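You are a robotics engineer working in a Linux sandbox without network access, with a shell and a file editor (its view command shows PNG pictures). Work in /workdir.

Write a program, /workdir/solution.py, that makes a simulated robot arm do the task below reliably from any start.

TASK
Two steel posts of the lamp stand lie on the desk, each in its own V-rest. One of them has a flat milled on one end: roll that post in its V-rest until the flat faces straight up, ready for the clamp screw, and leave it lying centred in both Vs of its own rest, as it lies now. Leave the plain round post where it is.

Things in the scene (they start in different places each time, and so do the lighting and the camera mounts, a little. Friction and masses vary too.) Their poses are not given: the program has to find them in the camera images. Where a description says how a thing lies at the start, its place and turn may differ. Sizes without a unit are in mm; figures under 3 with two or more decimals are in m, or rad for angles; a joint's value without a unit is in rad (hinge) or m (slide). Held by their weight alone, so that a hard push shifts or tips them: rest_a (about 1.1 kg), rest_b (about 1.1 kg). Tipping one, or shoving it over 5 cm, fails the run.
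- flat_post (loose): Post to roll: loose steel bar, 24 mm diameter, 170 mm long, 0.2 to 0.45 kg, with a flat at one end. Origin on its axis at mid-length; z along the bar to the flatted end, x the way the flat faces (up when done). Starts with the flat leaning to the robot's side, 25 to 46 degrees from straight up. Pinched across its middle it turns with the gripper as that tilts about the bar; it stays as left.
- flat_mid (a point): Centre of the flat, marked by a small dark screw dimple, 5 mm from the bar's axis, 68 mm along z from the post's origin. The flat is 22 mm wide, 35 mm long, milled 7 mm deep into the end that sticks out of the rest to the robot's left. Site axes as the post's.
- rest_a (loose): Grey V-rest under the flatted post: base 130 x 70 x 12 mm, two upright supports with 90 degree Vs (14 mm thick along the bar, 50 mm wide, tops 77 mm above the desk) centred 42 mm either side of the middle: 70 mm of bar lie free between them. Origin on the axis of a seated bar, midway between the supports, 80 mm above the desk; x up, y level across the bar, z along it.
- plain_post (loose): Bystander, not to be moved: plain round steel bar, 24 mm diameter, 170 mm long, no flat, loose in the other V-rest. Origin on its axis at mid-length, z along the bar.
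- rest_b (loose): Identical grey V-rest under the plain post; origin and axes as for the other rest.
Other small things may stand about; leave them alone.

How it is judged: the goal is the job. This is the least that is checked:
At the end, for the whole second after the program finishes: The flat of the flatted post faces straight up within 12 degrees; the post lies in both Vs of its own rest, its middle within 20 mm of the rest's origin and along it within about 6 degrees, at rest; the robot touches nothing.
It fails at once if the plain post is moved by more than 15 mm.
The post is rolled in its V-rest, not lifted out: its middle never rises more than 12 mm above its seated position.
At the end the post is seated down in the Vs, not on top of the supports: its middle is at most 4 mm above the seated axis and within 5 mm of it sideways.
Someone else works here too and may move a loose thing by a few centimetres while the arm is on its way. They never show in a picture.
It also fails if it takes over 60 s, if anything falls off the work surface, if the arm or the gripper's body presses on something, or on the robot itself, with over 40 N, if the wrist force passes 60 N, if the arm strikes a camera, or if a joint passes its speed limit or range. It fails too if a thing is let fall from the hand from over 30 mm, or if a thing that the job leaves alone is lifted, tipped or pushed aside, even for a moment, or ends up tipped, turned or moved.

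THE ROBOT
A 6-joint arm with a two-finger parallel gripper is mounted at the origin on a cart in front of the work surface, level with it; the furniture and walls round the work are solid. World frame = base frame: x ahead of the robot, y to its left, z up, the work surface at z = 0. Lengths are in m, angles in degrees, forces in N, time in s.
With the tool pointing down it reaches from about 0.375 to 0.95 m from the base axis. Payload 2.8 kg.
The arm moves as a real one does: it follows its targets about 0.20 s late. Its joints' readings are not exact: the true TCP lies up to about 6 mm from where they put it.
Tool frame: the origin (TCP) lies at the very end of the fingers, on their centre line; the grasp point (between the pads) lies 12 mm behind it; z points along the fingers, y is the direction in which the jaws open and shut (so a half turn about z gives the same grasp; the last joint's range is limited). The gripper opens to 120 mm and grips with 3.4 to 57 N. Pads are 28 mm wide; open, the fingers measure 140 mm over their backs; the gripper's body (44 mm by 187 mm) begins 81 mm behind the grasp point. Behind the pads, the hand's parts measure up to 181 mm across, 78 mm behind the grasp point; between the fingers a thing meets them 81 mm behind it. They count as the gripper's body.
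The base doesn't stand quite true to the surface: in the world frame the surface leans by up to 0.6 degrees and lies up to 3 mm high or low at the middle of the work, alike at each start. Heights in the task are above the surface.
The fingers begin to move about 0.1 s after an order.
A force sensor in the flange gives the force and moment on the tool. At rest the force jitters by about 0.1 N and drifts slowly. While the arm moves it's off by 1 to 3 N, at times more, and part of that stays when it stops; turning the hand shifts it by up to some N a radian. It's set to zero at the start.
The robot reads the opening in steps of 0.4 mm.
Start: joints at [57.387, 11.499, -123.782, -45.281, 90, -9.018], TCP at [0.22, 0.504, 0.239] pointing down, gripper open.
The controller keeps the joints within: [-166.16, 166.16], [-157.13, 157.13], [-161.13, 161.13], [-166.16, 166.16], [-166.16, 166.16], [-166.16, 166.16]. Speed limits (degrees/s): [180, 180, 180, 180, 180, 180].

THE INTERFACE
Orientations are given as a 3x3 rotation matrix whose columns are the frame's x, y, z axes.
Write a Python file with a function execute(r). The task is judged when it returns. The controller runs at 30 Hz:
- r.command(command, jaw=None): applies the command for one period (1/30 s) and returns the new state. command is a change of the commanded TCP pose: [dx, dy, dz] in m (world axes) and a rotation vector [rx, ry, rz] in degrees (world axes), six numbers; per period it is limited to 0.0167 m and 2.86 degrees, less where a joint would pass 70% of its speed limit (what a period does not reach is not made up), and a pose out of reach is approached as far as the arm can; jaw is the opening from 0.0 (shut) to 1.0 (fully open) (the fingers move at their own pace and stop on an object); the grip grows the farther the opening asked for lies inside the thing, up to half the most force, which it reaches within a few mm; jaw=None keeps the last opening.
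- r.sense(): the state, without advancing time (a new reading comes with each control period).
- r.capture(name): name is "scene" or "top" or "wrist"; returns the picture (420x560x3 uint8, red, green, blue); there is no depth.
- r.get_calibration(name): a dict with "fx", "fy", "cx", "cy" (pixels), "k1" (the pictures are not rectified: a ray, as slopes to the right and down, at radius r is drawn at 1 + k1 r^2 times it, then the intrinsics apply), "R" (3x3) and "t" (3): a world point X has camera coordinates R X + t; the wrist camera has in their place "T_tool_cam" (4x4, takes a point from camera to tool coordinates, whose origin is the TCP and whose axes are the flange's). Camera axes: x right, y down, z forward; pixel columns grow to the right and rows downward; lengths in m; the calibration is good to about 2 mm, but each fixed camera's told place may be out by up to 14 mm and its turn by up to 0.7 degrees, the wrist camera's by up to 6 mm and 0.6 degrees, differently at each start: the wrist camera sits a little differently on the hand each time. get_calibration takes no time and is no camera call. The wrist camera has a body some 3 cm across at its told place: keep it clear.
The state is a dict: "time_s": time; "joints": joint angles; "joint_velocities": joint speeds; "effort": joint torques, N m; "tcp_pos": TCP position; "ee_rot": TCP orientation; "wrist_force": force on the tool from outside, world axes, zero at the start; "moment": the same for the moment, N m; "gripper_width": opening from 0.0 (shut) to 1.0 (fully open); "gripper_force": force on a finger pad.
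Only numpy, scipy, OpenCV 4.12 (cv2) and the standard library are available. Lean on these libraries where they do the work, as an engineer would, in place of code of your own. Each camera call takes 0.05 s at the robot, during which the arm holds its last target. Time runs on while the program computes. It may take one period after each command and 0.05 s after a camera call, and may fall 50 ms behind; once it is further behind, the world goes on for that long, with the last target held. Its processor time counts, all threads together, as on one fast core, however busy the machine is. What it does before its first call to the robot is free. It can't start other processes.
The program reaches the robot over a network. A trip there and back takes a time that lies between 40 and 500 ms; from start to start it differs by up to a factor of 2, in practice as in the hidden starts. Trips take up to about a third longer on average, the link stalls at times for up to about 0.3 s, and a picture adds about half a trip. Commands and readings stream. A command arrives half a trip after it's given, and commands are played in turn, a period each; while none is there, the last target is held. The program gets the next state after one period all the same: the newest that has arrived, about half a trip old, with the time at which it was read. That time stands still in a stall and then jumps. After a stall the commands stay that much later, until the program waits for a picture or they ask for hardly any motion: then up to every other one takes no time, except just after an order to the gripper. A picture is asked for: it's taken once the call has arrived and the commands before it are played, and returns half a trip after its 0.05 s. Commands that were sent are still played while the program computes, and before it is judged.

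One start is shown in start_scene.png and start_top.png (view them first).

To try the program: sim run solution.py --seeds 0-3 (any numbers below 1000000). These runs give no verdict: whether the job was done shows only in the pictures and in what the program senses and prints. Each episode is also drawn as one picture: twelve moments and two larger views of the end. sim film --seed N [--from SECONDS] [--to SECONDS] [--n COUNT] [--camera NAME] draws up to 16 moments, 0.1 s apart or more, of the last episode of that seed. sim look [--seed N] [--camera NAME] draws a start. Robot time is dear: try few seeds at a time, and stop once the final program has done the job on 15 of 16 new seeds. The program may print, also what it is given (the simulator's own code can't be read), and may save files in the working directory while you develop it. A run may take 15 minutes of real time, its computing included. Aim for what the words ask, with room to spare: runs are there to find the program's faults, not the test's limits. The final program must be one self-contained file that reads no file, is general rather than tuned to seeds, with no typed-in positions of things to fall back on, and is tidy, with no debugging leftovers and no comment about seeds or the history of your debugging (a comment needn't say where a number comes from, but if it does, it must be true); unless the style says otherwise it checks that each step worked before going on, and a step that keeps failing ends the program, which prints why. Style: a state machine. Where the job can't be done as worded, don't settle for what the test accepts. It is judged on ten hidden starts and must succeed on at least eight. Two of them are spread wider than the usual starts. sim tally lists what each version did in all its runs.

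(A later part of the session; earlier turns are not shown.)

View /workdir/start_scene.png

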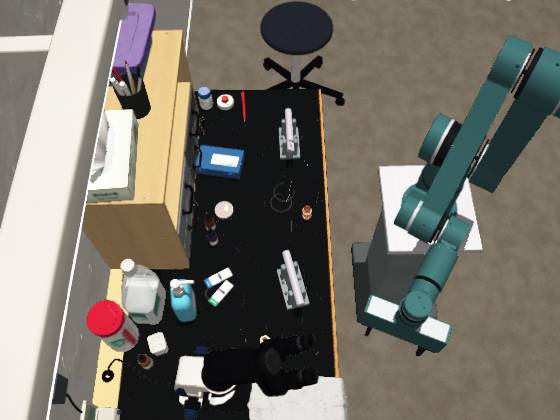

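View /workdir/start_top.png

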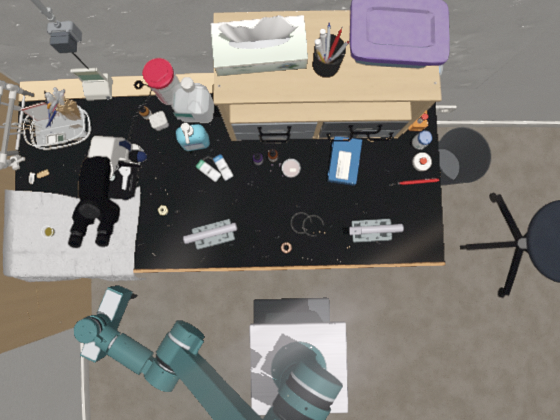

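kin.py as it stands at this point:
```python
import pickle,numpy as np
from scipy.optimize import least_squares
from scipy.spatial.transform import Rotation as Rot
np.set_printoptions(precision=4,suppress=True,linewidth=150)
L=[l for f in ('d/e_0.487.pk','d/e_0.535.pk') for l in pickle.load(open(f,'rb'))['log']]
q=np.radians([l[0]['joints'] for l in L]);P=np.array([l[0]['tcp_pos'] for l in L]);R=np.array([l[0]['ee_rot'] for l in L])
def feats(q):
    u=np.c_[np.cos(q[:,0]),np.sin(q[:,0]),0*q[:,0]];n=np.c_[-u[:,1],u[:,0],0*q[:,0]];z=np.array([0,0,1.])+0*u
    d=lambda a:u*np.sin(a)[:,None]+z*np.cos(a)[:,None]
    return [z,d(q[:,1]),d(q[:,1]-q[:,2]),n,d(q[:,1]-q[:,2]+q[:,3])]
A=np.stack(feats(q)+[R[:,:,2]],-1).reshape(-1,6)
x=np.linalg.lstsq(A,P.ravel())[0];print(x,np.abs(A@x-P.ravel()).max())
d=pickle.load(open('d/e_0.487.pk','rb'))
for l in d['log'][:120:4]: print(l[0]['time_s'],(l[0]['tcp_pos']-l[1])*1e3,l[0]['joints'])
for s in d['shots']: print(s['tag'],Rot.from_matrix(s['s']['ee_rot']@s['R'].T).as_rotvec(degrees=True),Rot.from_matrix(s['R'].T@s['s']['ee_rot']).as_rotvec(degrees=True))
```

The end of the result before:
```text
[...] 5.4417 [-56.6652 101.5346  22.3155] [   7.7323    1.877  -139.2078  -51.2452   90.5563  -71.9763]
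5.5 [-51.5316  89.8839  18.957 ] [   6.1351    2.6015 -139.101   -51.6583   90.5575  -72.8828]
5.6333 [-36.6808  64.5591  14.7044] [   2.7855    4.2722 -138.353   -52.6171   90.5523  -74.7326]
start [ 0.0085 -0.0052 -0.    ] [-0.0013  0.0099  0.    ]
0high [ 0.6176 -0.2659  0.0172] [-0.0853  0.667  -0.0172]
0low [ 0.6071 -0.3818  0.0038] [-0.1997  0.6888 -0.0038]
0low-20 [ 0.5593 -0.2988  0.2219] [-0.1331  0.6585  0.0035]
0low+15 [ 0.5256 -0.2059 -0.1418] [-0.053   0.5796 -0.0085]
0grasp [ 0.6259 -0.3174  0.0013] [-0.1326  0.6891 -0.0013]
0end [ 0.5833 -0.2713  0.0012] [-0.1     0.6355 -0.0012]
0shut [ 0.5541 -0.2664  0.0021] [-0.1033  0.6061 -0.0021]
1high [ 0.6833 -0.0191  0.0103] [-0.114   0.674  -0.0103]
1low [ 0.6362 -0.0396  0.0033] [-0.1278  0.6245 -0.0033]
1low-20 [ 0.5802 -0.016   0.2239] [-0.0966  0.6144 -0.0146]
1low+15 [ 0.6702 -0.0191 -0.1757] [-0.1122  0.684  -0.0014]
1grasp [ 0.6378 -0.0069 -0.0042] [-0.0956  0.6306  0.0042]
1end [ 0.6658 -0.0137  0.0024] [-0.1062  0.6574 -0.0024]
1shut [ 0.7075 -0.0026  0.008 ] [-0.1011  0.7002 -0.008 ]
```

```bash
cd /workdir; cat > vision.py <<'E'
from dataclasses import dataclass, replace

import cv2
import numpy as np
from scipy.ndimage import gaussian_filter1d, map_coordinates
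from scipy.optimize import least_squares
from scipy.spatial.transform import Rotation

# Post and rest (m).
RADIUS, HALF_LENGTH, AXIS_HEIGHT = 0.012, 0.085, 0.080
FLAT_DEPTH, FLAT_START, DIMPLE_ALONG = 0.005, 0.050, 0.068
BASE_LENGTH, BASE_WIDTH, BASE_HEIGHT = 0.130, 0.070, 0.012
REST_BOXES = [  # ranges across, along and up, from the seated post's middle
    ((-0.035, 0.035), (-0.065, 0.065), (-0.080, -0.068)),
    ((-0.025, 0.025), (0.035, 0.049), (-0.068, -0.003)),
    ((-0.025, 0.025), (-0.049, -0.035), (-0.068, -0.003)),
]
CLEAR_ROWS = 375  # the gripper's body fills the wrist picture below this row


class StepFailed(Exception):
    """A step did not give the result that it was checked for."""


def turn(rotvec):
    return Rotation.from_rotvec(rotvec).as_matrix()


# ---------------------------------------------------------------- geometry

@dataclass(frozen=True)
class Post:
    """Pose of a post. Angles in rad; roll > 0 leans the flat away from the robot."""
    centre: np.ndarray
    yaw: float
    pitch: float = 0.0
    roll: float = 0.0

    @property
    def frame(self):
        """Columns: across the bar (away from the robot), along it (to the left), up."""
        return Rotation.from_euler("ZX", [self.yaw, self.pitch]).as_matrix()

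    def to_world(self, local):
        return self.centre + np.asarray(local) @ self.frame.T

    def dimple(self):
        return self.to_world([FLAT_DEPTH * np.sin(self.roll), DIMPLE_ALONG,
                              FLAT_DEPTH * np.cos(self.roll)])

    def shifted(self, d):
        return Post(self.centre + d[:3], self.yaw + d[3], self.pitch + d[4], self.roll + d[5])


@dataclass(frozen=True)
class Camera:
    """Lens data and pose (camera to world) of a camera."""
    lens: dict
    rot: np.ndarray
    pos: np.ndarray

    def project(self, points):
        local = (np.asarray(points) - self.pos) @ self.rot
        slope = local[..., :2] / local[..., 2:]
        r2 = np.minimum((slope ** 2).sum(-1, keepdims=True), 2.0)
        lens = self.lens
        return slope * (1 + lens["k1"] * r2) * [lens["fx"], lens["fy"]] + [lens["cx"], lens["cy"]]

    def rays(self, pixels):
        """Directions, in camera axes, of the rays through the pixels."""
        lens = self.lens
        matrix = np.array([[lens["fx"], 0, lens["cx"]], [0, lens["fy"], lens["cy"]], [0, 0, 1]])
        slope = cv2.undistortPoints(np.reshape(pixels, (-1, 1, 2)).astype(float), matrix,
                                    np.array([lens["k1"], 0, 0, 0]))[:, 0]
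        return np.column_stack([slope, np.ones(len(slope))])


@dataclass
class Shot:
    """A wrist picture, the tool pose it was taken at and the features found in it."""
    image: np.ndarray
    lens: dict
    tool_pos: np.ndarray
    tool_rot: np.ndarray
    side_rays: np.ndarray = None  # rays that graze the bar's sides
    end_rays: np.ndarray = None   # rays that graze the rim of its right-hand end
    dimple: np.ndarray = None     # pixel

    def camera(self, mount):
        return Camera(self.lens, self.tool_rot @ mount[:3, :3],
                      self.tool_pos + self.tool_rot @ mount[:3, 3])


# ---------------------------------------------------------------- vision

def search_rests(image, camera, xs, ys, yaws, count):
    """Match the outline of a rest with its post, pale on the dark desk, over a grid of poses.

    Returns the best `count` matches as (score, post); a perfect match scores 1.
    """
    cell = xs[1] - xs[0]
    grid_x, grid_y = np.meshgrid(xs, ys, indexing="ij")
    low, high = image.min(2).astype(np.float32), image.max(2).astype(np.float32)
    desk = np.percentile(low, 15)
    pale = np.clip((low - desk - 20) / 40, 0, 1) * np.clip((0.35 - (high - low) / (high + 1)) / 0.15, 0, 1)

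    def plan_view(height):
        points = np.dstack([grid_x, grid_y, np.full_like(grid_x, height)])
        return cv2.remap(pale, camera.project(points).astype(np.float32), None, cv2.INTER_LINEAR)

    base_view, bar_view = plan_view(BASE_HEIGHT), plan_view(AXIS_HEIGHT)
    ticks = np.arange(-int(0.105 / cell), int(0.105 / cell) + 1) * cell
    dx, dy = np.meshgrid(ticks, ticks, indexing="ij")
    scores = []
    for yaw in yaws:
        along = np.abs(dy * np.cos(yaw) - dx * np.sin(yaw))
        across = np.abs(dx * np.cos(yaw) + dy * np.sin(yaw))

        def mean_over(length, width, hole_length=0.0, hole_width=0.0):
            area = ((along < length / 2) & (across < width / 2)
                    & ~((along < hole_length / 2) & (across < hole_width / 2)))
            return area.astype(np.float32) / np.float32(area.sum())

        base = mean_over(BASE_LENGTH, BASE_WIDTH) - mean_over(BASE_LENGTH, 0.110, BASE_LENGTH, 0.080)
        bar = mean_over(0.170, 0.024) + mean_over(0.170, 0.024, 0.140, 0.024) - mean_over(0.200, 0.050, 0.174, 0.050) - mean_over(0.170, 0.050, 0.170, 0.028) * 0
        scores.append(cv2.filter2D(base_view, -1, base) / 2 + cv2.filter2D(bar_view, -1, bar) / 4)
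    scores = np.array(scores)
    found = []
    for _ in range(count):
        k, i, j = np.unravel_index(scores.argmax(), scores.shape)
        found.append((float(scores[k, i, j]), Post(np.array([xs[i], ys[j], AXIS_HEIGHT]), yaws[k])))
        scores[:, np.hypot(grid_x - xs[i], grid_y - ys[j]) < BASE_WIDTH] = -np.inf
    return found


def rest_outline(shape, camera, post):
    """Mask of the pixels that the post's rest fills, with a small margin."""
    mask = np.zeros(shape, np.uint8)
    for box in REST_BOXES:
        corners = np.stack(np.meshgrid(*box), -1).reshape(-1, 3)
        pixels = camera.project(post.to_world(corners)).round().astype(np.int32)
        cv2.fillConvexPoly(mask, cv2.convexHull(pixels), 1)
    return cv2.dilate(mask, np.ones((7, 7), np.uint8))


def find_edges(grey, blocked, pixels, outward, reach):
    """Sub-pixel steps from bar to dark desk, looked for within `reach` pixels of `pixels`."""
    outward = outward / np.linalg.norm(outward, axis=1, keepdims=True)
    step, pad = 0.25, 12
    offsets = np.arange(-reach - pad * step, reach + pad * step + step / 2, step)
    lines = pixels[:, None] + offsets[:, None] * outward[:, None]
    profiles = map_coordinates(grey, [lines[..., 1], lines[..., 0]], order=1, mode="nearest")
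    fall = -gaussian_filter1d(profiles, 0.6 / step, axis=1, order=1)
    rows, peak = np.arange(len(pixels)), fall[:, pad:-pad].argmax(1) + pad
    before, at, after = (fall[rows, peak + k] for k in (-1, 0, 1))
    shift = np.clip((before - after) / (2 * np.minimum(before - 2 * at + after, -1e-6)), -1, 1)
    edges = pixels + (offsets[peak] + shift * step)[:, None] * outward
    inside, outside = profiles[rows, peak - pad + 2], profiles[rows, peak + pad - 2]
    hidden = map_coordinates(blocked, [edges[:, 1], edges[:, 0]], order=0, cval=1) > 0
    return edges[~hidden & (at >= np.maximum(before, after)) & (inside > 1.5 * outside + 15)]


def trace_outline(shot, camera, post, reach):
    """Store the rays along the bar's outline, wherever the desk is behind it."""
    grey = shot.image.min(2).astype(np.float32)
    blocked = rest_outline(grey.shape, camera, post)
    blocked[CLEAR_ROWS:] = 1
    axis = post.frame[:, 1]
    facing = camera.pos - post.centre
    facing -= axis * (facing @ axis)
    facing /= np.linalg.norm(facing)
    side = np.cross(axis, facing)

    def trace(points, outward):
        pixels = camera.project(points)
        edges = find_edges(grey, blocked, pixels, camera.project(points + 1e-3 * outward) - pixels, reach)
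        return camera.rays(edges) if len(edges) else np.empty((0, 3))

    stations = np.r_[np.arange(-0.080, 0.070, 0.003), np.arange(0.070, 0.083, 0.001)]
    spine = post.centre + stations[:, None] * axis
    outward = np.repeat([side, -side], len(spine), axis=0)
    shot.side_rays = trace(np.vstack([spine, spine]) + RADIUS * outward, outward)
    arc = np.linspace(-0.6, 0.6, 9)[:, None]
    rim = post.centre - HALF_LENGTH * axis + RADIUS * (np.cos(arc) * facing + np.sin(arc) * side)
    shot.end_rays = trace(rim, -axis)


def find_dimple(shot, camera, post):
    """Pixel of the dark round spot on the bar's left-hand end, or None if it has none."""
    grey = cv2.cvtColor(shot.image, cv2.COLOR_RGB2GRAY).astype(np.float32)
    spot = post.to_world([0, DIMPLE_ALONG, 0])
    mm = shot.lens["fx"] * 1e-3 / np.linalg.norm(spot - camera.pos)  # pixels per mm
    size = 2 * int(3.5 * mm) + 1
    grey = cv2.GaussianBlur(grey, (0, 0), 0.7)
    ground = cv2.morphologyEx(grey, cv2.MORPH_CLOSE, cv2.getStructuringElement(cv2.MORPH_ELLIPSE, (size, size)))
    darkness = 1 - grey / (ground + 1)
    _, labels, stats, centres = cv2.connectedComponentsWithStats((darkness > 0.17).astype(np.uint8))
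    distance = np.linalg.norm(centres - camera.project(spot), axis=1) / mm
    area = stats[:, cv2.CC_STAT_AREA] / mm ** 2
    span = stats[:, [cv2.CC_STAT_WIDTH, cv2.CC_STAT_HEIGHT]] / mm
    likely = np.flatnonzero((distance < 9) & (area > 7) & (span.min(1) > 2.4) & (span.max(1) < 8))
    if not len(likely):
        return None
    blob = (labels == likely[distance[likely].argmin()]).astype(np.uint8)
    weight = cv2.dilate(blob, np.ones((3, 3))) * np.clip(darkness - 0.08, 0, 0.15)
    moments = cv2.moments(weight)
    return np.array([moments["m10"], moments["m01"]]) / moments["m00"]


def misfit(shot, camera, post, halo):
    """Errors of a shot's features against a pose of the post, in units of their noise.

    `halo` is the width, in pixels, by which the bright bar looks too large.
    """
    frame, focal = post.frame, shot.lens["fx"]
    eye = (camera.pos - post.centre) @ frame
    rays = shot.side_rays @ camera.rot.T @ frame
    flat_rays = rays[:, [0, 2]]
    depth = -(flat_rays @ eye[[0, 2]]) / (flat_rays ** 2).sum(1)
    nearest = eye + depth[:, None] * rays
    outline = np.full(len(rays), RADIUS)
    if shot.dimple is not None:
        off_flat = np.abs(np.arctan2(nearest[:, 0], nearest[:, 2]) - post.roll)
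        cut = np.maximum(np.arccos(FLAT_DEPTH / RADIUS) - off_flat, 0)
        outline = np.where(nearest[:, 1] > FLAT_START, RADIUS * np.cos(cut), RADIUS)
    sides = (np.hypot(nearest[:, 0], nearest[:, 2]) - outline) * focal / depth - halo

    rays = shot.end_rays @ camera.rot.T @ frame
    depth = (-HALF_LENGTH - eye[1]) / rays[:, 1]
    hit = eye + depth[:, None] * rays
    slant = np.abs(rays[:, 1]) / np.linalg.norm(rays, axis=1)
    end = (np.hypot(hit[:, 0], hit[:, 2]) - RADIUS) * slant * focal / depth - halo

    dimple = [] if shot.dimple is None else (camera.project(post.dimple()) - shot.dimple) / 0.15
    return np.r_[sides / 0.4, end / 0.4, dimple]


POST_STEP = np.array([0.01, 0.01, 0.006, 0.1, 0.012, 1.0])  # how far a fit may move a post


def fit_post(shot, camera, post):
    """Pose of the post that best explains one shot, and the errors that remain."""
    def errors(x):
        moved = post.shifted(x[:6] * POST_STEP)
        priors = np.r_[x[[0, 1, 3, 5, 6]], (moved.centre[2] - AXIS_HEIGHT) / POST_STEP[2], moved.pitch / POST_STEP[4]]
        return np.r_[misfit(shot, camera, moved, 0.3 * x[6]), priors]

    fit = least_squares(errors, np.zeros(7), loss="soft_l1", ftol=1e-4, max_nfev=30)
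    return post.shifted(fit.x[:6] * POST_STEP), fit.fun[:-7]


def locate_post(shot, mount, guess):
    """Find the post near `guess` in a wrist shot; fills in the shot's features."""
    camera = shot.camera(mount)
    span = np.arange(-0.16, 0.16, 0.003)
    image = shot.image.copy()
    (score, post), = search_rests(image, camera, guess.centre[0] + span, guess.centre[1] + span,
                                  guess.yaw + np.radians(np.arange(-21, 22, 3)), 1)
    post = replace(post, roll=guess.roll)
    shot.dimple = None
    for reach in (9, 4, 2):
        trace_outline(shot, camera, post, reach)
        shot.dimple = find_dimple(shot, camera, post)
        post, errors = fit_post(shot, camera, post)
    return post, errors, score


def calibrate(shots, mount, post):
    """Adjust the wrist camera's mount so that all shots agree on one pose of the post."""
    def unpack(x):
        adjusted = mount.copy()
        adjusted[:3, 3] += 0.004 * x[7:10]
        adjusted[:3, :3] = turn(np.radians(0.4) * x[10:13]) @ mount[:3, :3]
        return adjusted, post.shifted(x[:6] * POST_STEP), 0.0004 * x[13:].reshape(-1, 3)

    def errors(x):
        adjusted, moved, arm_errors = unpack(x)
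        parts = [misfit(shot, shot.camera(adjusted), replace(moved, centre=moved.centre + error), 0.3 * x[6])
                 for shot, error in zip(shots, arm_errors)]
        return np.concatenate(parts + [x])

    fit = least_squares(errors, np.zeros(13 + 3 * len(shots)), loss="soft_l1", ftol=1e-4, max_nfev=30)
    return unpack(fit.x)+(fit,)
E
cat > t3.py <<'E'
from vision import *
import pickle,time
np.set_printoptions(precision=2,suppress=True,linewidth=150)
for f in ('d/e_0.487.pk','d/e_0.535.pk'):
    d=pickle.load(open(f,'rb')); M=d['cal']['T_tool_cam']; good=[]
    for s in d['shots'][1:]:
        if s['tag'][1:] in('end','shut'): continue
        x,y,yaw,_=d['rs'][int(s['tag'][0])]
        sh=Shot(s['img'],d['cal'],s['s']['tcp_pos'],s['s']['ee_rot']); t=time.time()
        p,e,sc=locate_post(sh,M,Post(np.array([x,y,.08]),yaw))
        print(s['tag'].ljust(8),p.centre*1e3,np.degrees([p.yaw,p.pitch,p.roll]),len(sh.side_rays),len(sh.end_rays),sh.dimple,round(sc,2),np.median(abs(e)).round(2),(abs(e)>2).sum(),round(time.time()-t,2))
        if sh.dimple is not None: good.append((sh,p))
    t=time.time();M2,p,ae,fit=calibrate([g[0] for g in good],M,good[0][1])
    print((M2-M)[:3,3]*1e3,fit.x[10:13]*.4,'halo',fit.x[6]*.3,p.centre*1e3,np.degrees([p.yaw,p.pitch,p.roll]),ae*1e3,time.time()-t)
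    for sh,_ in good:
        q,e,sc=locate_post(sh,M2,p);print(q.centre*1e3,np.degrees([q.yaw,q.pitch,q.roll]))
E
python3 t3.py
```

```text
0high    [477.69  37.6   77.19] [-16.47   0.04 -27.55] 36 9 [289.97 146.5 ] 0.98 0.13 0 0.71
0low     [476.85  38.22  77.73] [-16.43   0.21 -27.5 ] 36 9 [289.8  156.03] 0.96 0.07 0 0.59
0low-20  [477.47  38.91  79.9 ] [-16.42  -0.05 -28.82] 60 9 [292.36 155.18] 0.84 0.13 0 0.71
0low+15  [479.55  37.18  78.11] [-16.54   0.19 -28.1 ] 35 9 [297.98 155.96] 0.95 0.14 0 0.68
0grasp   [476.89  39.79  80.65] [-16.32  -0.1  -27.67] 22 0 [292.33 165.24] 0.92 0.04 0 0.61
1high    [ 484.29 -228.56   80.15] [ 8.38 -1.    0.  ] 43 9 None 0.97 0.2 0 0.58
1low     [ 484.5  -227.1    79.38] [ 8.36 -0.7   0.  ] 44 9 None 0.96 0.15 2 0.56
1low-20  [ 483.91 -226.46   80.94] [ 8.09 -0.39 -0.  ] 67 9 None 0.87 0.17 2 0.57
1low+15  [ 486.9  -227.8    80.58] [ 8.64 -0.37  0.  ] 43 9 None 0.95 0.17 0 0.59
1grasp   [ 485.61 -231.06   79.98] [ 8.31 -0.61  0.  ] 33 0 None 0.97 0.13 0 0.59
[-0.04 -0.99  0.69] [0.37 0.06 0.1 ] halo 0.3932847253956703 [475.05  39.02  76.9 ] [-16.54  -0.14 -27.58] [[-0.14 -0.29 -0.63]
 [-0.62 -0.05 -0.65]
 [ 0.65  0.4   0.7 ]
 [ 1.79 -1.04  0.39]
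 [-0.37  1.06  0.05]] 1.2416388988494873
[474.87  38.66  76.29] [-16.57   0.06 -27.19]
[474.44  39.09  76.86] [-16.52   0.25 -27.13]
[475.53  39.65  78.22] [-16.49   0.01 -28.45]
[477.01  38.08  77.91] [-16.64   0.21 -27.73]
[474.79  40.53  79.96] [-16.41  -0.08 -27.28]
0high    [537.09 229.98  78.69] [-14.47   0.04   0.  ] 30 9 None 0.87 0.1 0 0.53
0low     [536.4  231.21  78.43] [-14.47  -0.33   0.  ] 30 9 None 0.89 0.16 0 0.57
0low-20  [536.23 234.43  78.91] [-14.91  -1.52   0.  ] 61 9 None 0.7 0.18 2 0.54
0low+15  [538.3  230.35  80.08] [-14.51   0.13   0.  ] 30 0 None 0.94 0.21 0 0.58
0grasp   [536.62 231.09  77.85] [-14.42  -0.03   0.  ] 8 0 None 0.79 0.17 0 0.55
1high    [463.42 -77.7   78.45] [ 15.62   0.6  -38.79] 30 9 [289.32 161.74] 0.93 0.15 0 0.61
1low     [463.04 -76.91  78.05] [ 15.6   0.6 -39.5] 28 9 [291.98 174.21] 0.94 0.15 0 0.67
1low-20  [463.71 -76.15  77.04] [ 15.61   0.24 -40.26] 56 3 [292.88 173.87] 0.82 0.18 1 0.59
1low+15  [464.83 -77.49  79.21] [ 15.64   0.14 -40.63] 25 3 [295.62 175.71] 0.93 0.11 0 0.59
1grasp   [462.28 -77.26  79.8 ] [ 15.59  -0.   -40.08] 4 0 [293.29 191.84] 0.82 0.01 0 0.67
[-0.05  4.22 -0.19] [ 0.15 -0.04  0.05] halo 0.15077214473208914 [466.77 -76.54  78.32] [ 15.57   0.29 -39.79] [[ 0.03 -0.59 -0.17]
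 [-0.17  0.23 -0.54]
 [ 0.1   1.05  0.21]
 [ 1.49 -0.12  0.41]
 [-0.72 -0.13  0.  ]] 0.6633129119873047
[466.74 -77.04  78.74] [ 15.57   0.57 -38.64]
[466.52 -76.15  78.32] [ 15.55   0.56 -39.36]
[466.9  -75.48  78.48] [ 15.55   0.21 -40.11]
[468.27 -76.7   78.68] [ 15.6    0.15 -40.22]
[465.76 -76.49  79.87] [ 15.44  -0.   -39.69]
```

```bash
cd /workdir; sed -i 's/ - mean_over(0.170, 0.050, 0.170, 0.028) \* 0//' vision.py; cat vision.py > p2.py; sed -n '/^def tool/,$p' base.py >> p2.py; cat >> p2.py <<'E'
import pickle
Rot=Rotation
def execute(r):
    np.set_printoptions(precision=2,suppress=True,linewidth=150)
    a=Arm(r); c=r.get_calibration('top'); cam=Camera(c,c['R'].T,-c['R'].T@c['t'])
    rs=search_rests(r.capture('top'),cam,np.arange(.25,.78,.004),np.arange(-.62,.62,.004),np.radians(np.arange(-45,46,5)),2)
    rs=sorted([p for _,p in rs],key=lambda p:-p.centre[1]); cal=r.get_calibration('wrist'); M=cal['T_tool_cam']
    a.move(np.array([.33,.32,.25]),tool(0))
    def at(p,h,tilt=0,spin=0,**kw):
        R=tool(p.yaw,np.radians(tilt))@turn([0,0,np.radians(spin)]); a.move(p.centre-R[:,2]*h,R,**kw)
    def look(p,tag,anchor=False):
        a.shot(tag); sh=Shot(a.shots[-1]['img'],cal,a.s['tcp_pos'],a.s['ee_rot'])
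        if anchor: a.p,a.R=a.s['tcp_pos'].copy(),a.s['ee_rot'].copy()
        q,e,sc=locate_post(sh,M,p); print(tag,a.s['time_s'],q.centre*1e3,np.degrees([q.yaw,q.pitch,q.roll]),len(sh.side_rays),len(sh.end_rays),a.s['joints'])
        return sh,q
    for p in rs:
        at(p,.08,v=.35); sh,p=look(p,'id',True)
        if sh.dimple is not None: break
    S=[sh]
    for t,s in ((0,80),(0,0),(13,0),(25,0),(10,0),(-12,0)):
        at(p,.05,t,s,w=70); S.append(look(p,f't{t}s{s}')[0])
    M2,p,ae,fit=calibrate(S,M,p); print((M2-M)[:3,3]*1e3,fit.x[10:13]*.4,ae*1e3); M=M2
    for sh in S:
        q,_=fit_post(sh,sh.camera(M),p); print(q.centre*1e3,np.degrees([q.yaw,q.pitch,q.roll]))
    p=q
    at(p,-.012,-12,jaw=.5); look(p,'pre')
    n0=len(a.log); f0=a.s['wrist_force']
    for w in np.linspace(.03,.022,30): a.hold(.034,w/.12)
    a.hold(1); a.shot('grip')
    for t in np.linspace(0,1,120):
        R=tool(p.yaw,np.radians(-12)-p.roll*t); a.step(p.centre+R[:,2]*.012,R)
        if np.linalg.norm(a.s['wrist_force']-f0)>20: break
    a.hold(.5);a.shot('rolled'); a.hold(1.3,.5)
    for s,pp,R in a.log[n0::5]: print(round(s['time_s'],2),(s['wrist_force']-f0)@p.frame,s['moment']@p.frame,round(s['gripper_width']*120,1),round(s['gripper_force'],1),(s['tcp_pos']+s['ee_rot'][:,2]*-.012-p.centre)@p.frame*1e3)
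    a.move(a.p-a.R[:,2]*.06,a.R); look(replace(p,roll=0),'after')
    pickle.dump(dict(cal=cal,shots=a.shots,log=a.log),open(f'd/f_{rs[0].centre[0]:.3f}.pk','wb'))
E
sim run p2.py --seeds 0-1
```

```text
seed 0: ran (34.27 s, 1.87 s of it while the program computed)
  peaks (forces smoothed over 0.04 s; joint_speed as a share of its limit): {'wrist_N': 20.39, 'joint_speed': 0.63}
  printed:
    id 4.6 [478.12  37.81  78.29] [-16.44   0.27 -26.96] 36 9 [  -4.79   16.37 -136.64  -63.21   90.62  -79.8 ]
    t0s80 7.7667 [474.95  43.88  79.92] [-15.7   -2.51 -26.96] 77 9 [  -5.85   21.93 -139.82  -71.78   90.01    0.6 ]
    t0s0 10.8417 [478.36  38.24  78.79] [-16.34   0.32 -28.1 ] 43 9 [  -5.85   21.93 -139.86  -71.83   89.99  -79.38]
    t13s0 12.5333 [479.84  38.32  78.84] [-16.34  -0.16 -28.52] 46 9 [  -7.14   20.96 -128.28  -46.31   92.03  -80.91]
    t25s0 14.3833 [478.25  38.37  76.81] [-16.54   0.33 -28.12] 65 9 [  -8.03   24.6  -116.21  -26.09   93.54  -82.36]
    t10s0 16.1917 [478.07  39.23  78.76] [-16.33   0.31 -27.66] 43 9 [  -6.9    20.55 -130.96  -51.63   91.68  -80.58]
    t-12s0 17.975 [477.02  38.37  78.46] [-16.4    0.22 -26.61] 43 9 [  -4.58   28.85 -147.28  -96.11   87.93  -78.31]
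    [4.42 0.78 1.71] [ 0.84 -0.07 -0.22] [[-0.2  -0.57  0.03]
     [-0.02  0.02 -2.29]
     [ 0.58 -0.19  0.18]
     [ 1.82  0.08  1.62]
     [-0.18  0.18 -0.64]
     [-0.09  0.87  0.43]
     [-0.35 -0.13 -0.16]]
    [476.8   42.48  76.81] [-16.21   0.24 -26.11]
    [479.48  45.48  78.43] [-15.47  -1.71 -26.83]
    [477.62  42.86  77.01] [-16.12   0.28 -27.26]
    [478.78  43.04  77.5 ] [-16.11  -0.16 -27.68]
    [476.91  43.16  75.99] [-16.32   0.35 -27.28]
    [477.06  43.93  77.34] [-16.11   0.3  -26.83]
    [476.61  42.89  76.4 ] [-16.18   0.16 -25.77]
    pre 20.275 [479.47  42.97  79.73] [-16.35  -0.36 -27.7 ] 44 0 [  -4.3    44.02 -144.28 -108.22   87.92  -78.28]
    20.43 [ 0.38 -0.03  0.04] [ 0.01  0.2  -0.02] 60.2 0.0 [ 2.38 -0.04 -0.26]
    20.62 [ 0.25  0.2  -0.08] [ 0.    0.19 -0.  ] 60.2 0.0 [ 2.38 -0.02 -0.29]
    20.78 [ 0.22  0.06 -0.1 ] [0.02 0.19 0.  ] 60.2 0.0 [ 2.4  -0.03 -0.28]
    20.95 [0.28 0.38 0.13] [0.   0.19 0.  ] 60.2 0.0 [ 2.39 -0.04 -0.28]
    21.15 [0.41 0.42 0.08] [0.01 0.19 0.01] 32.5 0.0 [ 2.42 -0.1  -0.28]
    21.32 [-0.18  0.42 -0.16] [0.01 0.2  0.  ] 28.4 0.0 [ 2.43 -0.17 -0.27]
    21.48 [-0.02  0.36  0.45] [0.01 0.2  0.  ] 26.9 0.0 [ 2.42 -0.16 -0.28]
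    21.6 [0.31 0.22 0.49] [0.01 0.2  0.01] 25.8 0.0 [ 2.44 -0.18 -0.27]
    21.82 [0.06 0.48 0.31] [0.01 0.2  0.01] 24.3 0.0 [ 2.42 -0.17 -0.3 ]
    21.98 [0.18 0.34 0.25] [ 0.05  0.16 -0.1 ] 23.5 28.5 [ 2.46 -0.16 -0.25]
    22.14 [0.39 0.4  0.32] [ 0.05  0.14 -0.09] 23.5 28.5 [ 2.47 -0.16 -0.27]
    22.15 [-0.13  0.38  0.04] [ 0.05  0.14 -0.1 ] 23.5 28.5 [ 2.47 -0.17 -0.26]
    22.41 [0.46 0.46 0.1 ] [ 0.05  0.14 -0.1 ] 23.5 28.5 [ 2.45 -0.15 -0.28]
    22.65 [0.26 0.17 0.24] [ 0.04  0.15 -0.1 ] 23.5 28.5 [ 2.44 -0.17 -0.29]
    22.77 [ 0.3   0.24 -0.13] [ 0.05  0.14 -0.1 ] 23.5 28.5 [ 2.46 -0.17 -0.28]
    23.77 [0.22 0.25 0.05] [ 0.04  0.14 -0.09] 23.5 28.5 [ 2.47 -0.16 -0.26]
    23.95 [0.37 0.39 0.06] [ 0.05  0.15 -0.09] 23.5 28.5 [ 2.46 -0.15 -0.27]
    24.06 [0.21 0.21 0.02] [ 0.04  0.15 -0.09] 23.5 28.5 [ 2.47 -0.15 -0.27]
    24.23 [0.35 0.53 0.46] [ 0.05  0.15 -0.09] 23.5 28.5 [ 2.46 -0.16 -0.27]
    24.47 [-3.83 -0.68  5.42] [-0.1   0.68 -0.07] 23.5 28.5 [ 2.6  -0.14 -0.32]
    24.62 [-4.71 -0.35 11.62] [-0.14  0.68 -0.04] 23.5 28.5 [ 2.84 -0.09 -0.41]
    24.8 [-5.05 -0.19 11.17] [-0.14  0.64 -0.07] 23.5 28.5 [ 2.81 -0.07 -0.45]
    24.89 [-4.21 -1.98  9.93] [-0.33  0.57 -0.09] 23.5 28.5 [ 2.76 -0.01 -0.48]
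    25.06 [-2.15 -3.58  9.24] [-0.52  0.36 -0.18] 23.5 28.5 [ 2.67  0.32 -0.53]
    25.27 [-1.21 -2.75  8.29] [-0.37  0.16 -0.16] 23.5 28.5 [ 2.6   1.23 -0.57]
    25.45 [-0.97 -1.9   8.25] [-0.27  0.2  -0.14] 23.5 28.5 [ 2.55  1.42 -0.63]
    25.6 [-0.89 -2.32  8.49] [-0.24  0.22 -0.14] 23.5 28.5 [ 2.47  1.54 -0.7 ]
    25.75 [-1.74 -1.8   9.69] [-0.19  0.28 -0.12] 23.5 28.5 [ 2.41  1.65 -0.76]
    25.78 [-1.57 -1.3   9.59] [-0.2   0.29 -0.13] 23.5 28.5 [ 2.41  1.68 -0.75]
    26.11 [-1.35 -1.61 10.14] [-0.15  0.39 -0.13] 23.5 28.5 [ 2.3   1.87 -0.86]
    26.3 [-2.19 -1.32  8.9 ] [-0.14  0.47 -0.14] 23.5 28.5 [ 2.24  1.94 -0.91]
    26.46 [-2.64 -1.73 10.46] [-0.14  0.54 -0.13] 23.5 28.5 [ 2.17  2.   -0.96]
    26.59 [-3.18 -2.02 11.04] [-0.14  0.63 -0.12] 23.5 28.5 [ 2.11  2.03 -1.  ]
    26.72 [-3.01 -1.4  11.08] [-0.12  0.69 -0.12] 23.5 28.5 [ 2.09  2.08 -1.02]
    26.92 [-3.44 -1.45 11.91] [-0.12  0.82 -0.13] 23.5 28.5 [ 2.02  2.16 -1.08]
    27.13 [-3.55 -1.35 12.96] [-0.12  0.96 -0.14] 23.5 28.5 [ 1.98  2.22 -1.11]
    27.25 [-3.09 -0.84 12.6 ] [-0.08  0.91 -0.11] 23.5 28.5 [ 1.97  2.24 -1.13]
    27.47 [-4.6  -1.02 15.  ] [-0.11  1.16 -0.09] 23.5 28.5 [ 1.96  2.3  -1.18]
    27.63 [-5.25 -0.79 15.17] [-0.11  1.3  -0.09] 23.5 28.5 [ 1.87  2.35 -1.23]
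    27.72 [-4.93 -1.05 15.41] [-0.12  1.37 -0.08] 23.5 28.5 [ 1.86  2.37 -1.25]
    27.84 [-5.82 -1.11 16.64] [-0.12  1.51 -0.09] 23.5 28.5 [ 1.83  2.42 -1.26]
    28.09 [-4.91 -0.95 17.1 ] [-0.1   1.57 -0.04] 23.5 28.5 [ 1.89  2.49 -1.28]
    28.27 [-6.13 -1.52 18.37] [-0.13  1.78 -0.03] 23.5 28.5 [ 1.84  2.53 -1.32]
    28.42 [-6.42 -1.13 19.83] [-0.13  1.89 -0.04] 23.5 28.5 [ 1.8   2.56 -1.34]
    28.42 [-6.42 -1.13 19.83] [-0.13  1.89 -0.04] 23.5 28.5 [ 1.8   2.56 -1.34]
    29.62 [-4.92 -0.34 18.27] [-0.06  1.75 -0.02] 23.5 28.5 [ 1.93  2.62 -1.33]
    29.75 [-4.81 -0.25 18.31] [-0.05  1.75 -0.01] 23.5 28.5 [ 1.91  2.62 -1.34]
    29.97 [-4.93 -0.2  18.48] [-0.05  1.75 -0.03] 23.5 28.5 [ 1.92  2.6  -1.34]
    30.12 [-5.08 -0.21 18.36] [-0.06  1.74 -0.03] 23.5 28.5 [ 1.91  2.61 -1.35]
    30.15 [-5.06 -0.74 18.45] [-0.05  1.75 -0.03] 23.5 28.5 [ 1.92  2.61 -1.34]
    30.49 [0.7  0.8  0.89] [ 0.02 -0.21 -0.01] 59.8 0.0 [ 0.97  0.61 -2.11]
    30.56 [-0.21 -0.53  0.31] [-0.01 -0.17  0.01] 59.8 0.0 [ 1.47  0.35 -1.56]
    30.8 [-0.04  0.18  0.4 ] [ 0.01 -0.16 -0.  ] 60.2 0.0 [ 2.25 -0.11 -0.67]
    after 32.6 [479.29  45.37  77.26] [-15.91   0.35  -2.3 ] 41 9 [  -6.8    21.82 -125.98  -42.32   92.58  -80.95]
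seed 1: ran (35.52 s, 2.82 s of it while the program computed)
  peaks (forces smoothed over 0.04 s; joint_speed as a share of its limit): {'wrist_N': 23.73, 'joint_speed': 0.6}
  printed:
    id 4.1417 [538.4  230.33  78.53] [-14.57  -0.15   0.  ] 33 9 [  16.97   25.35 -120.69  -56.45   90.5   -58.07]
    id 6.8333 [462.6  -77.58  78.68] [ 15.69   0.44 -39.49] 30 9 [ -17.1    14.45 -141.09  -65.56   90.05 -122.07]
    t0s80 9.8333 [461.52 -69.57  77.39] [ 15.39   0.34 -85.8 ] 57 9 [ -20.15   21.1  -141.55  -72.64   89.99  -45.84]
    t0s0 12.8583 [463.45 -77.18  78.24] [ 15.74   0.66 -41.08] 43 9 [ -20.15   21.12 -141.55  -72.7    89.99 -125.8 ]
    t13s0 14.65 [465.14 -76.7   81.54] [ 15.54   0.91 -39.76] 41 9 [ -15.93   20.52 -130.61  -49.94   83.21 -120.95]
    t25s0 16.425 [463.86 -77.4   78.6 ] [ 15.58   0.07 -46.84] 47 9 [ -12.92   23.89 -119.38  -31.03   78.31 -116.28]
    t10s0 18.3583 [463.42 -77.29  79.67] [ 15.5    0.72 -39.84] 41 9 [ -16.77   20.16 -133.18  -54.84   84.6  -122.05]
    t-12s0 20.3 [462.53 -76.2   76.34] [ 15.7    0.57 -38.35] 43 9 [ -24.86   27.78 -149.85  -96.5    97.45 -129.97]
    [3.4  4.43 5.88] [ 0.92 -1.34 -0.32] [[-0.61 -0.76  0.69]
     [-0.01  0.02  1.39]
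     [ 0.36  0.08 -0.88]
     [ 1.47  0.31  1.19]
     [-0.17 -0.27 -0.46]
     [-0.   -0.15 -0.06]
     [-0.16  1.12 -2.23]]
    [464.11 -78.95  76.84] [ 16.02  -0.11 -38.71]
    [466.14 -73.33  85.5 ] [ 16.02   0.07 -44.23]
    [465.19 -78.08  74.77] [ 16.09  -0.25 -40.28]
    [466.1  -77.72  77.65] [ 16.1    0.02 -39.  ]
    [464.11 -78.67  75.02] [ 16.26  -0.47 -43.93]
    [464.57 -78.32  75.96] [ 16.01  -0.14 -39.08]
    [464.9  -76.99  73.22] [ 15.86  -0.38 -37.31]
    pre 23.075 [467.57 -74.75  75.67] [ 15.74  -1.3  -38.58] 49 0 [ -23.56   44.73 -146.34 -110.04   97.32 -128.85]
    23.39 [ 0.07 -0.85 -0.33] [ 0.03  0.16 -0.01] 60.2 0.0 [ 0.21 -0.11 -0.08]
    23.56 [ 0.05 -0.55 -0.26] [ 0.03  0.16 -0.01] 60.2 0.0 [ 0.23 -0.13 -0.11]
    23.72 [ 0.08 -0.7  -0.41] [0.03 0.16 0.  ] 60.2 0.0 [ 0.21 -0.12 -0.13]
    23.85 [ 0.24 -0.92 -0.19] [ 0.04  0.16 -0.01] 60.2 0.0 [ 0.2  -0.13 -0.15]
    24.02 [ 0.41 -0.61 -0.38] [ 0.03  0.16 -0.  ] 56.8 0.0 [ 0.22 -0.14 -0.13]
    24.22 [ 3.4  -0.27 -0.35] [ 0.07 -0.43 -0.03] 29.5 1.4 [ 1.2  -0.08  0.38]
    24.37 [ 3.26 -0.74 -0.25] [ 0.05 -0.46 -0.01] 27.7 1.6 [ 1.24 -0.25  0.38]
    24.53 [ 2.59 -0.46  0.69] [ 0.11 -0.46 -0.01] 26.2 1.6 [ 1.17 -0.36  0.46]
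    24.7 [ 3.29 -0.4   0.83] [ 0.09 -0.51 -0.02] 24.7 1.7 [ 1.05 -0.53  0.42]
    24.89 [ 2.53 -0.88  1.51] [ 0.11 -0.46 -0.04] 23.5 26.4 [ 1.04 -0.58  0.45]
    25.01 [ 3.13 -1.09  1.43] [ 0.1  -0.46 -0.05] 23.5 28.5 [ 1.07 -0.59  0.46]
    25.23 [ 2.58 -0.92  1.35] [ 0.11 -0.46 -0.05] 23.5 28.5 [ 1.05 -0.6   0.46]
    25.34 [ 2.93 -0.82  1.36] [ 0.1  -0.46 -0.05] 23.5 28.5 [ 1.06 -0.58  0.45]
    25.55 [ 2.85 -0.87  1.03] [ 0.11 -0.47 -0.05] 23.5 28.5 [ 1.07 -0.61  0.47]
    25.73 [ 3.06 -0.89  1.41] [ 0.1  -0.46 -0.04] 23.5 28.5 [ 1.06 -0.57  0.46]
    26.59 [ 2.89 -0.68  1.5 ] [ 0.11 -0.47 -0.04] 23.5 28.5 [ 1.05 -0.57  0.44]
    26.74 [ 3.   -1.1   1.14] [ 0.11 -0.46 -0.04] 23.5 28.5 [ 1.05 -0.59  0.46]
    26.8 [ 2.67 -0.99  1.5 ] [ 0.11 -0.46 -0.04] 23.5 28.5 [ 1.07 -0.6   0.48]
    27.01 [ 2.86 -0.7   1.44] [ 0.1  -0.47 -0.05] 23.5 28.5 [ 1.07 -0.59  0.47]
    27.12 [ 3.2  -0.63  1.53] [ 0.15 -0.49 -0.05] 23.5 28.5 [ 1.07 -0.61  0.47]
    27.35 [-2.83  1.46 15.21] [0.59 0.02 0.05] 23.5 28.5 [ 1.09 -0.67  0.29]
    27.45 [-2.92  1.42 14.23] [0.59 0.14 0.04] 23.5 28.5 [ 0.99 -0.75  0.23]
    27.72 [-3.42  1.35 15.29] [0.54 0.38 0.02] 23.5 28.5 [ 0.75 -0.99  0.12]
    27.9 [-3.72  0.95 14.81] [0.51 0.54 0.01] 23.5 28.5 [ 0.56 -1.16  0.03]
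    28.07 [-4.05  0.22 16.05] [0.51 0.69 0.01] 23.5 28.5 [ 0.4  -1.29 -0.04]
    28.24 [-4.34  0.5  16.47] [ 0.5   0.86 -0.01] 23.5 28.5 [ 0.21 -1.4  -0.14]
    28.43 [-5.97 -0.04 17.41] [0.51 1.06 0.  ] 23.5 28.5 [ 0.04 -1.54 -0.2 ]
    28.58 [-5.5   0.42 17.73] [ 0.53  1.23 -0.01] 23.5 28.5 [-0.11 -1.67 -0.25]
    28.76 [-5.32  0.18 17.44] [ 0.44  1.25 -0.01] 23.5 28.5 [-0.21 -1.79 -0.3 ]
    28.88 [-5.31  0.83 17.86] [ 0.45  1.32 -0.01] 23.5 28.5 [-0.17 -1.9  -0.33]
    29.0 [-4.95  0.86 19.27] [ 0.48  1.47 -0.02] 23.5 28.5 [-0.28 -1.97 -0.36]
    29.22 [-5.43  0.27 18.3 ] [ 0.41  1.5  -0.02] 23.5 28.5 [-0.24 -2.13 -0.4 ]
    29.38 [-6.13  0.33 20.13] [ 0.47  1.76 -0.03] 23.5 28.5 [-0.4  -2.23 -0.44]
    29.49 [-5.95  0.66 21.02] [ 0.52  1.91 -0.05] 23.5 28.5 [-0.49 -2.29 -0.46]
    29.66 [-5.21  0.04 20.29] [ 0.46  1.91 -0.04] 23.5 28.5 [-0.36 -2.41 -0.45]
    29.92 [-4.83 -0.96 18.41] [ 0.3   1.76 -0.03] 23.5 28.5 [-0.25 -2.51 -0.44]
    30.07 [-4.99 -0.73 18.74] [ 0.31  1.73 -0.02] 23.5 28.5 [-0.27 -2.52 -0.45]
    30.87 [-4.84 -0.51 18.65] [ 0.31  1.73 -0.01] 23.5 28.5 [-0.28 -2.5  -0.46]
    31.07 [-4.64 -0.23 18.61] [ 0.31  1.72 -0.02] 23.5 28.5 [-0.28 -2.51 -0.44]
    31.19 [-4.63 -0.5  18.37] [ 0.3   1.72 -0.01] 23.5 28.5 [-0.26 -2.53 -0.43]
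    31.41 [-1.03 -0.6  -2.65] [ 0.1  -0.01 -0.05] 38.9 0.0 [-3.22  0.55 -3.35]
    31.56 [ 0.67 -1.05 -2.35] [ 0.02 -0.13 -0.03] 59.1 0.0 [-2.17  0.08 -2.77]
    31.77 [ 1.1  -1.18 -2.69] [ 0.01 -0.18 -0.03] 59.8 0.0 [-0.61  0.08 -0.98]
    31.9 [ 0.53 -0.99 -2.34] [ 0.01 -0.17 -0.03] 60.2 0.0 [ 0.09 -0.05 -0.4 ]
    32.1 [ 0.68 -0.92 -2.53] [-0.   -0.18 -0.03] 60.2 0.0 [ 0.21  0.   -0.23]
    after 33.7 [463.35 -80.72  75.62] [ 16.4   -0.65 -15.23] 41 9 [ -16.     21.74 -131.17  -52.39   83.54 -121.25]
seed 0 drawn, picture: /workdir/pics/film_5_0.png
seed 1 drawn, picture: /workdir/pics/film_5_1.png
2 run
```

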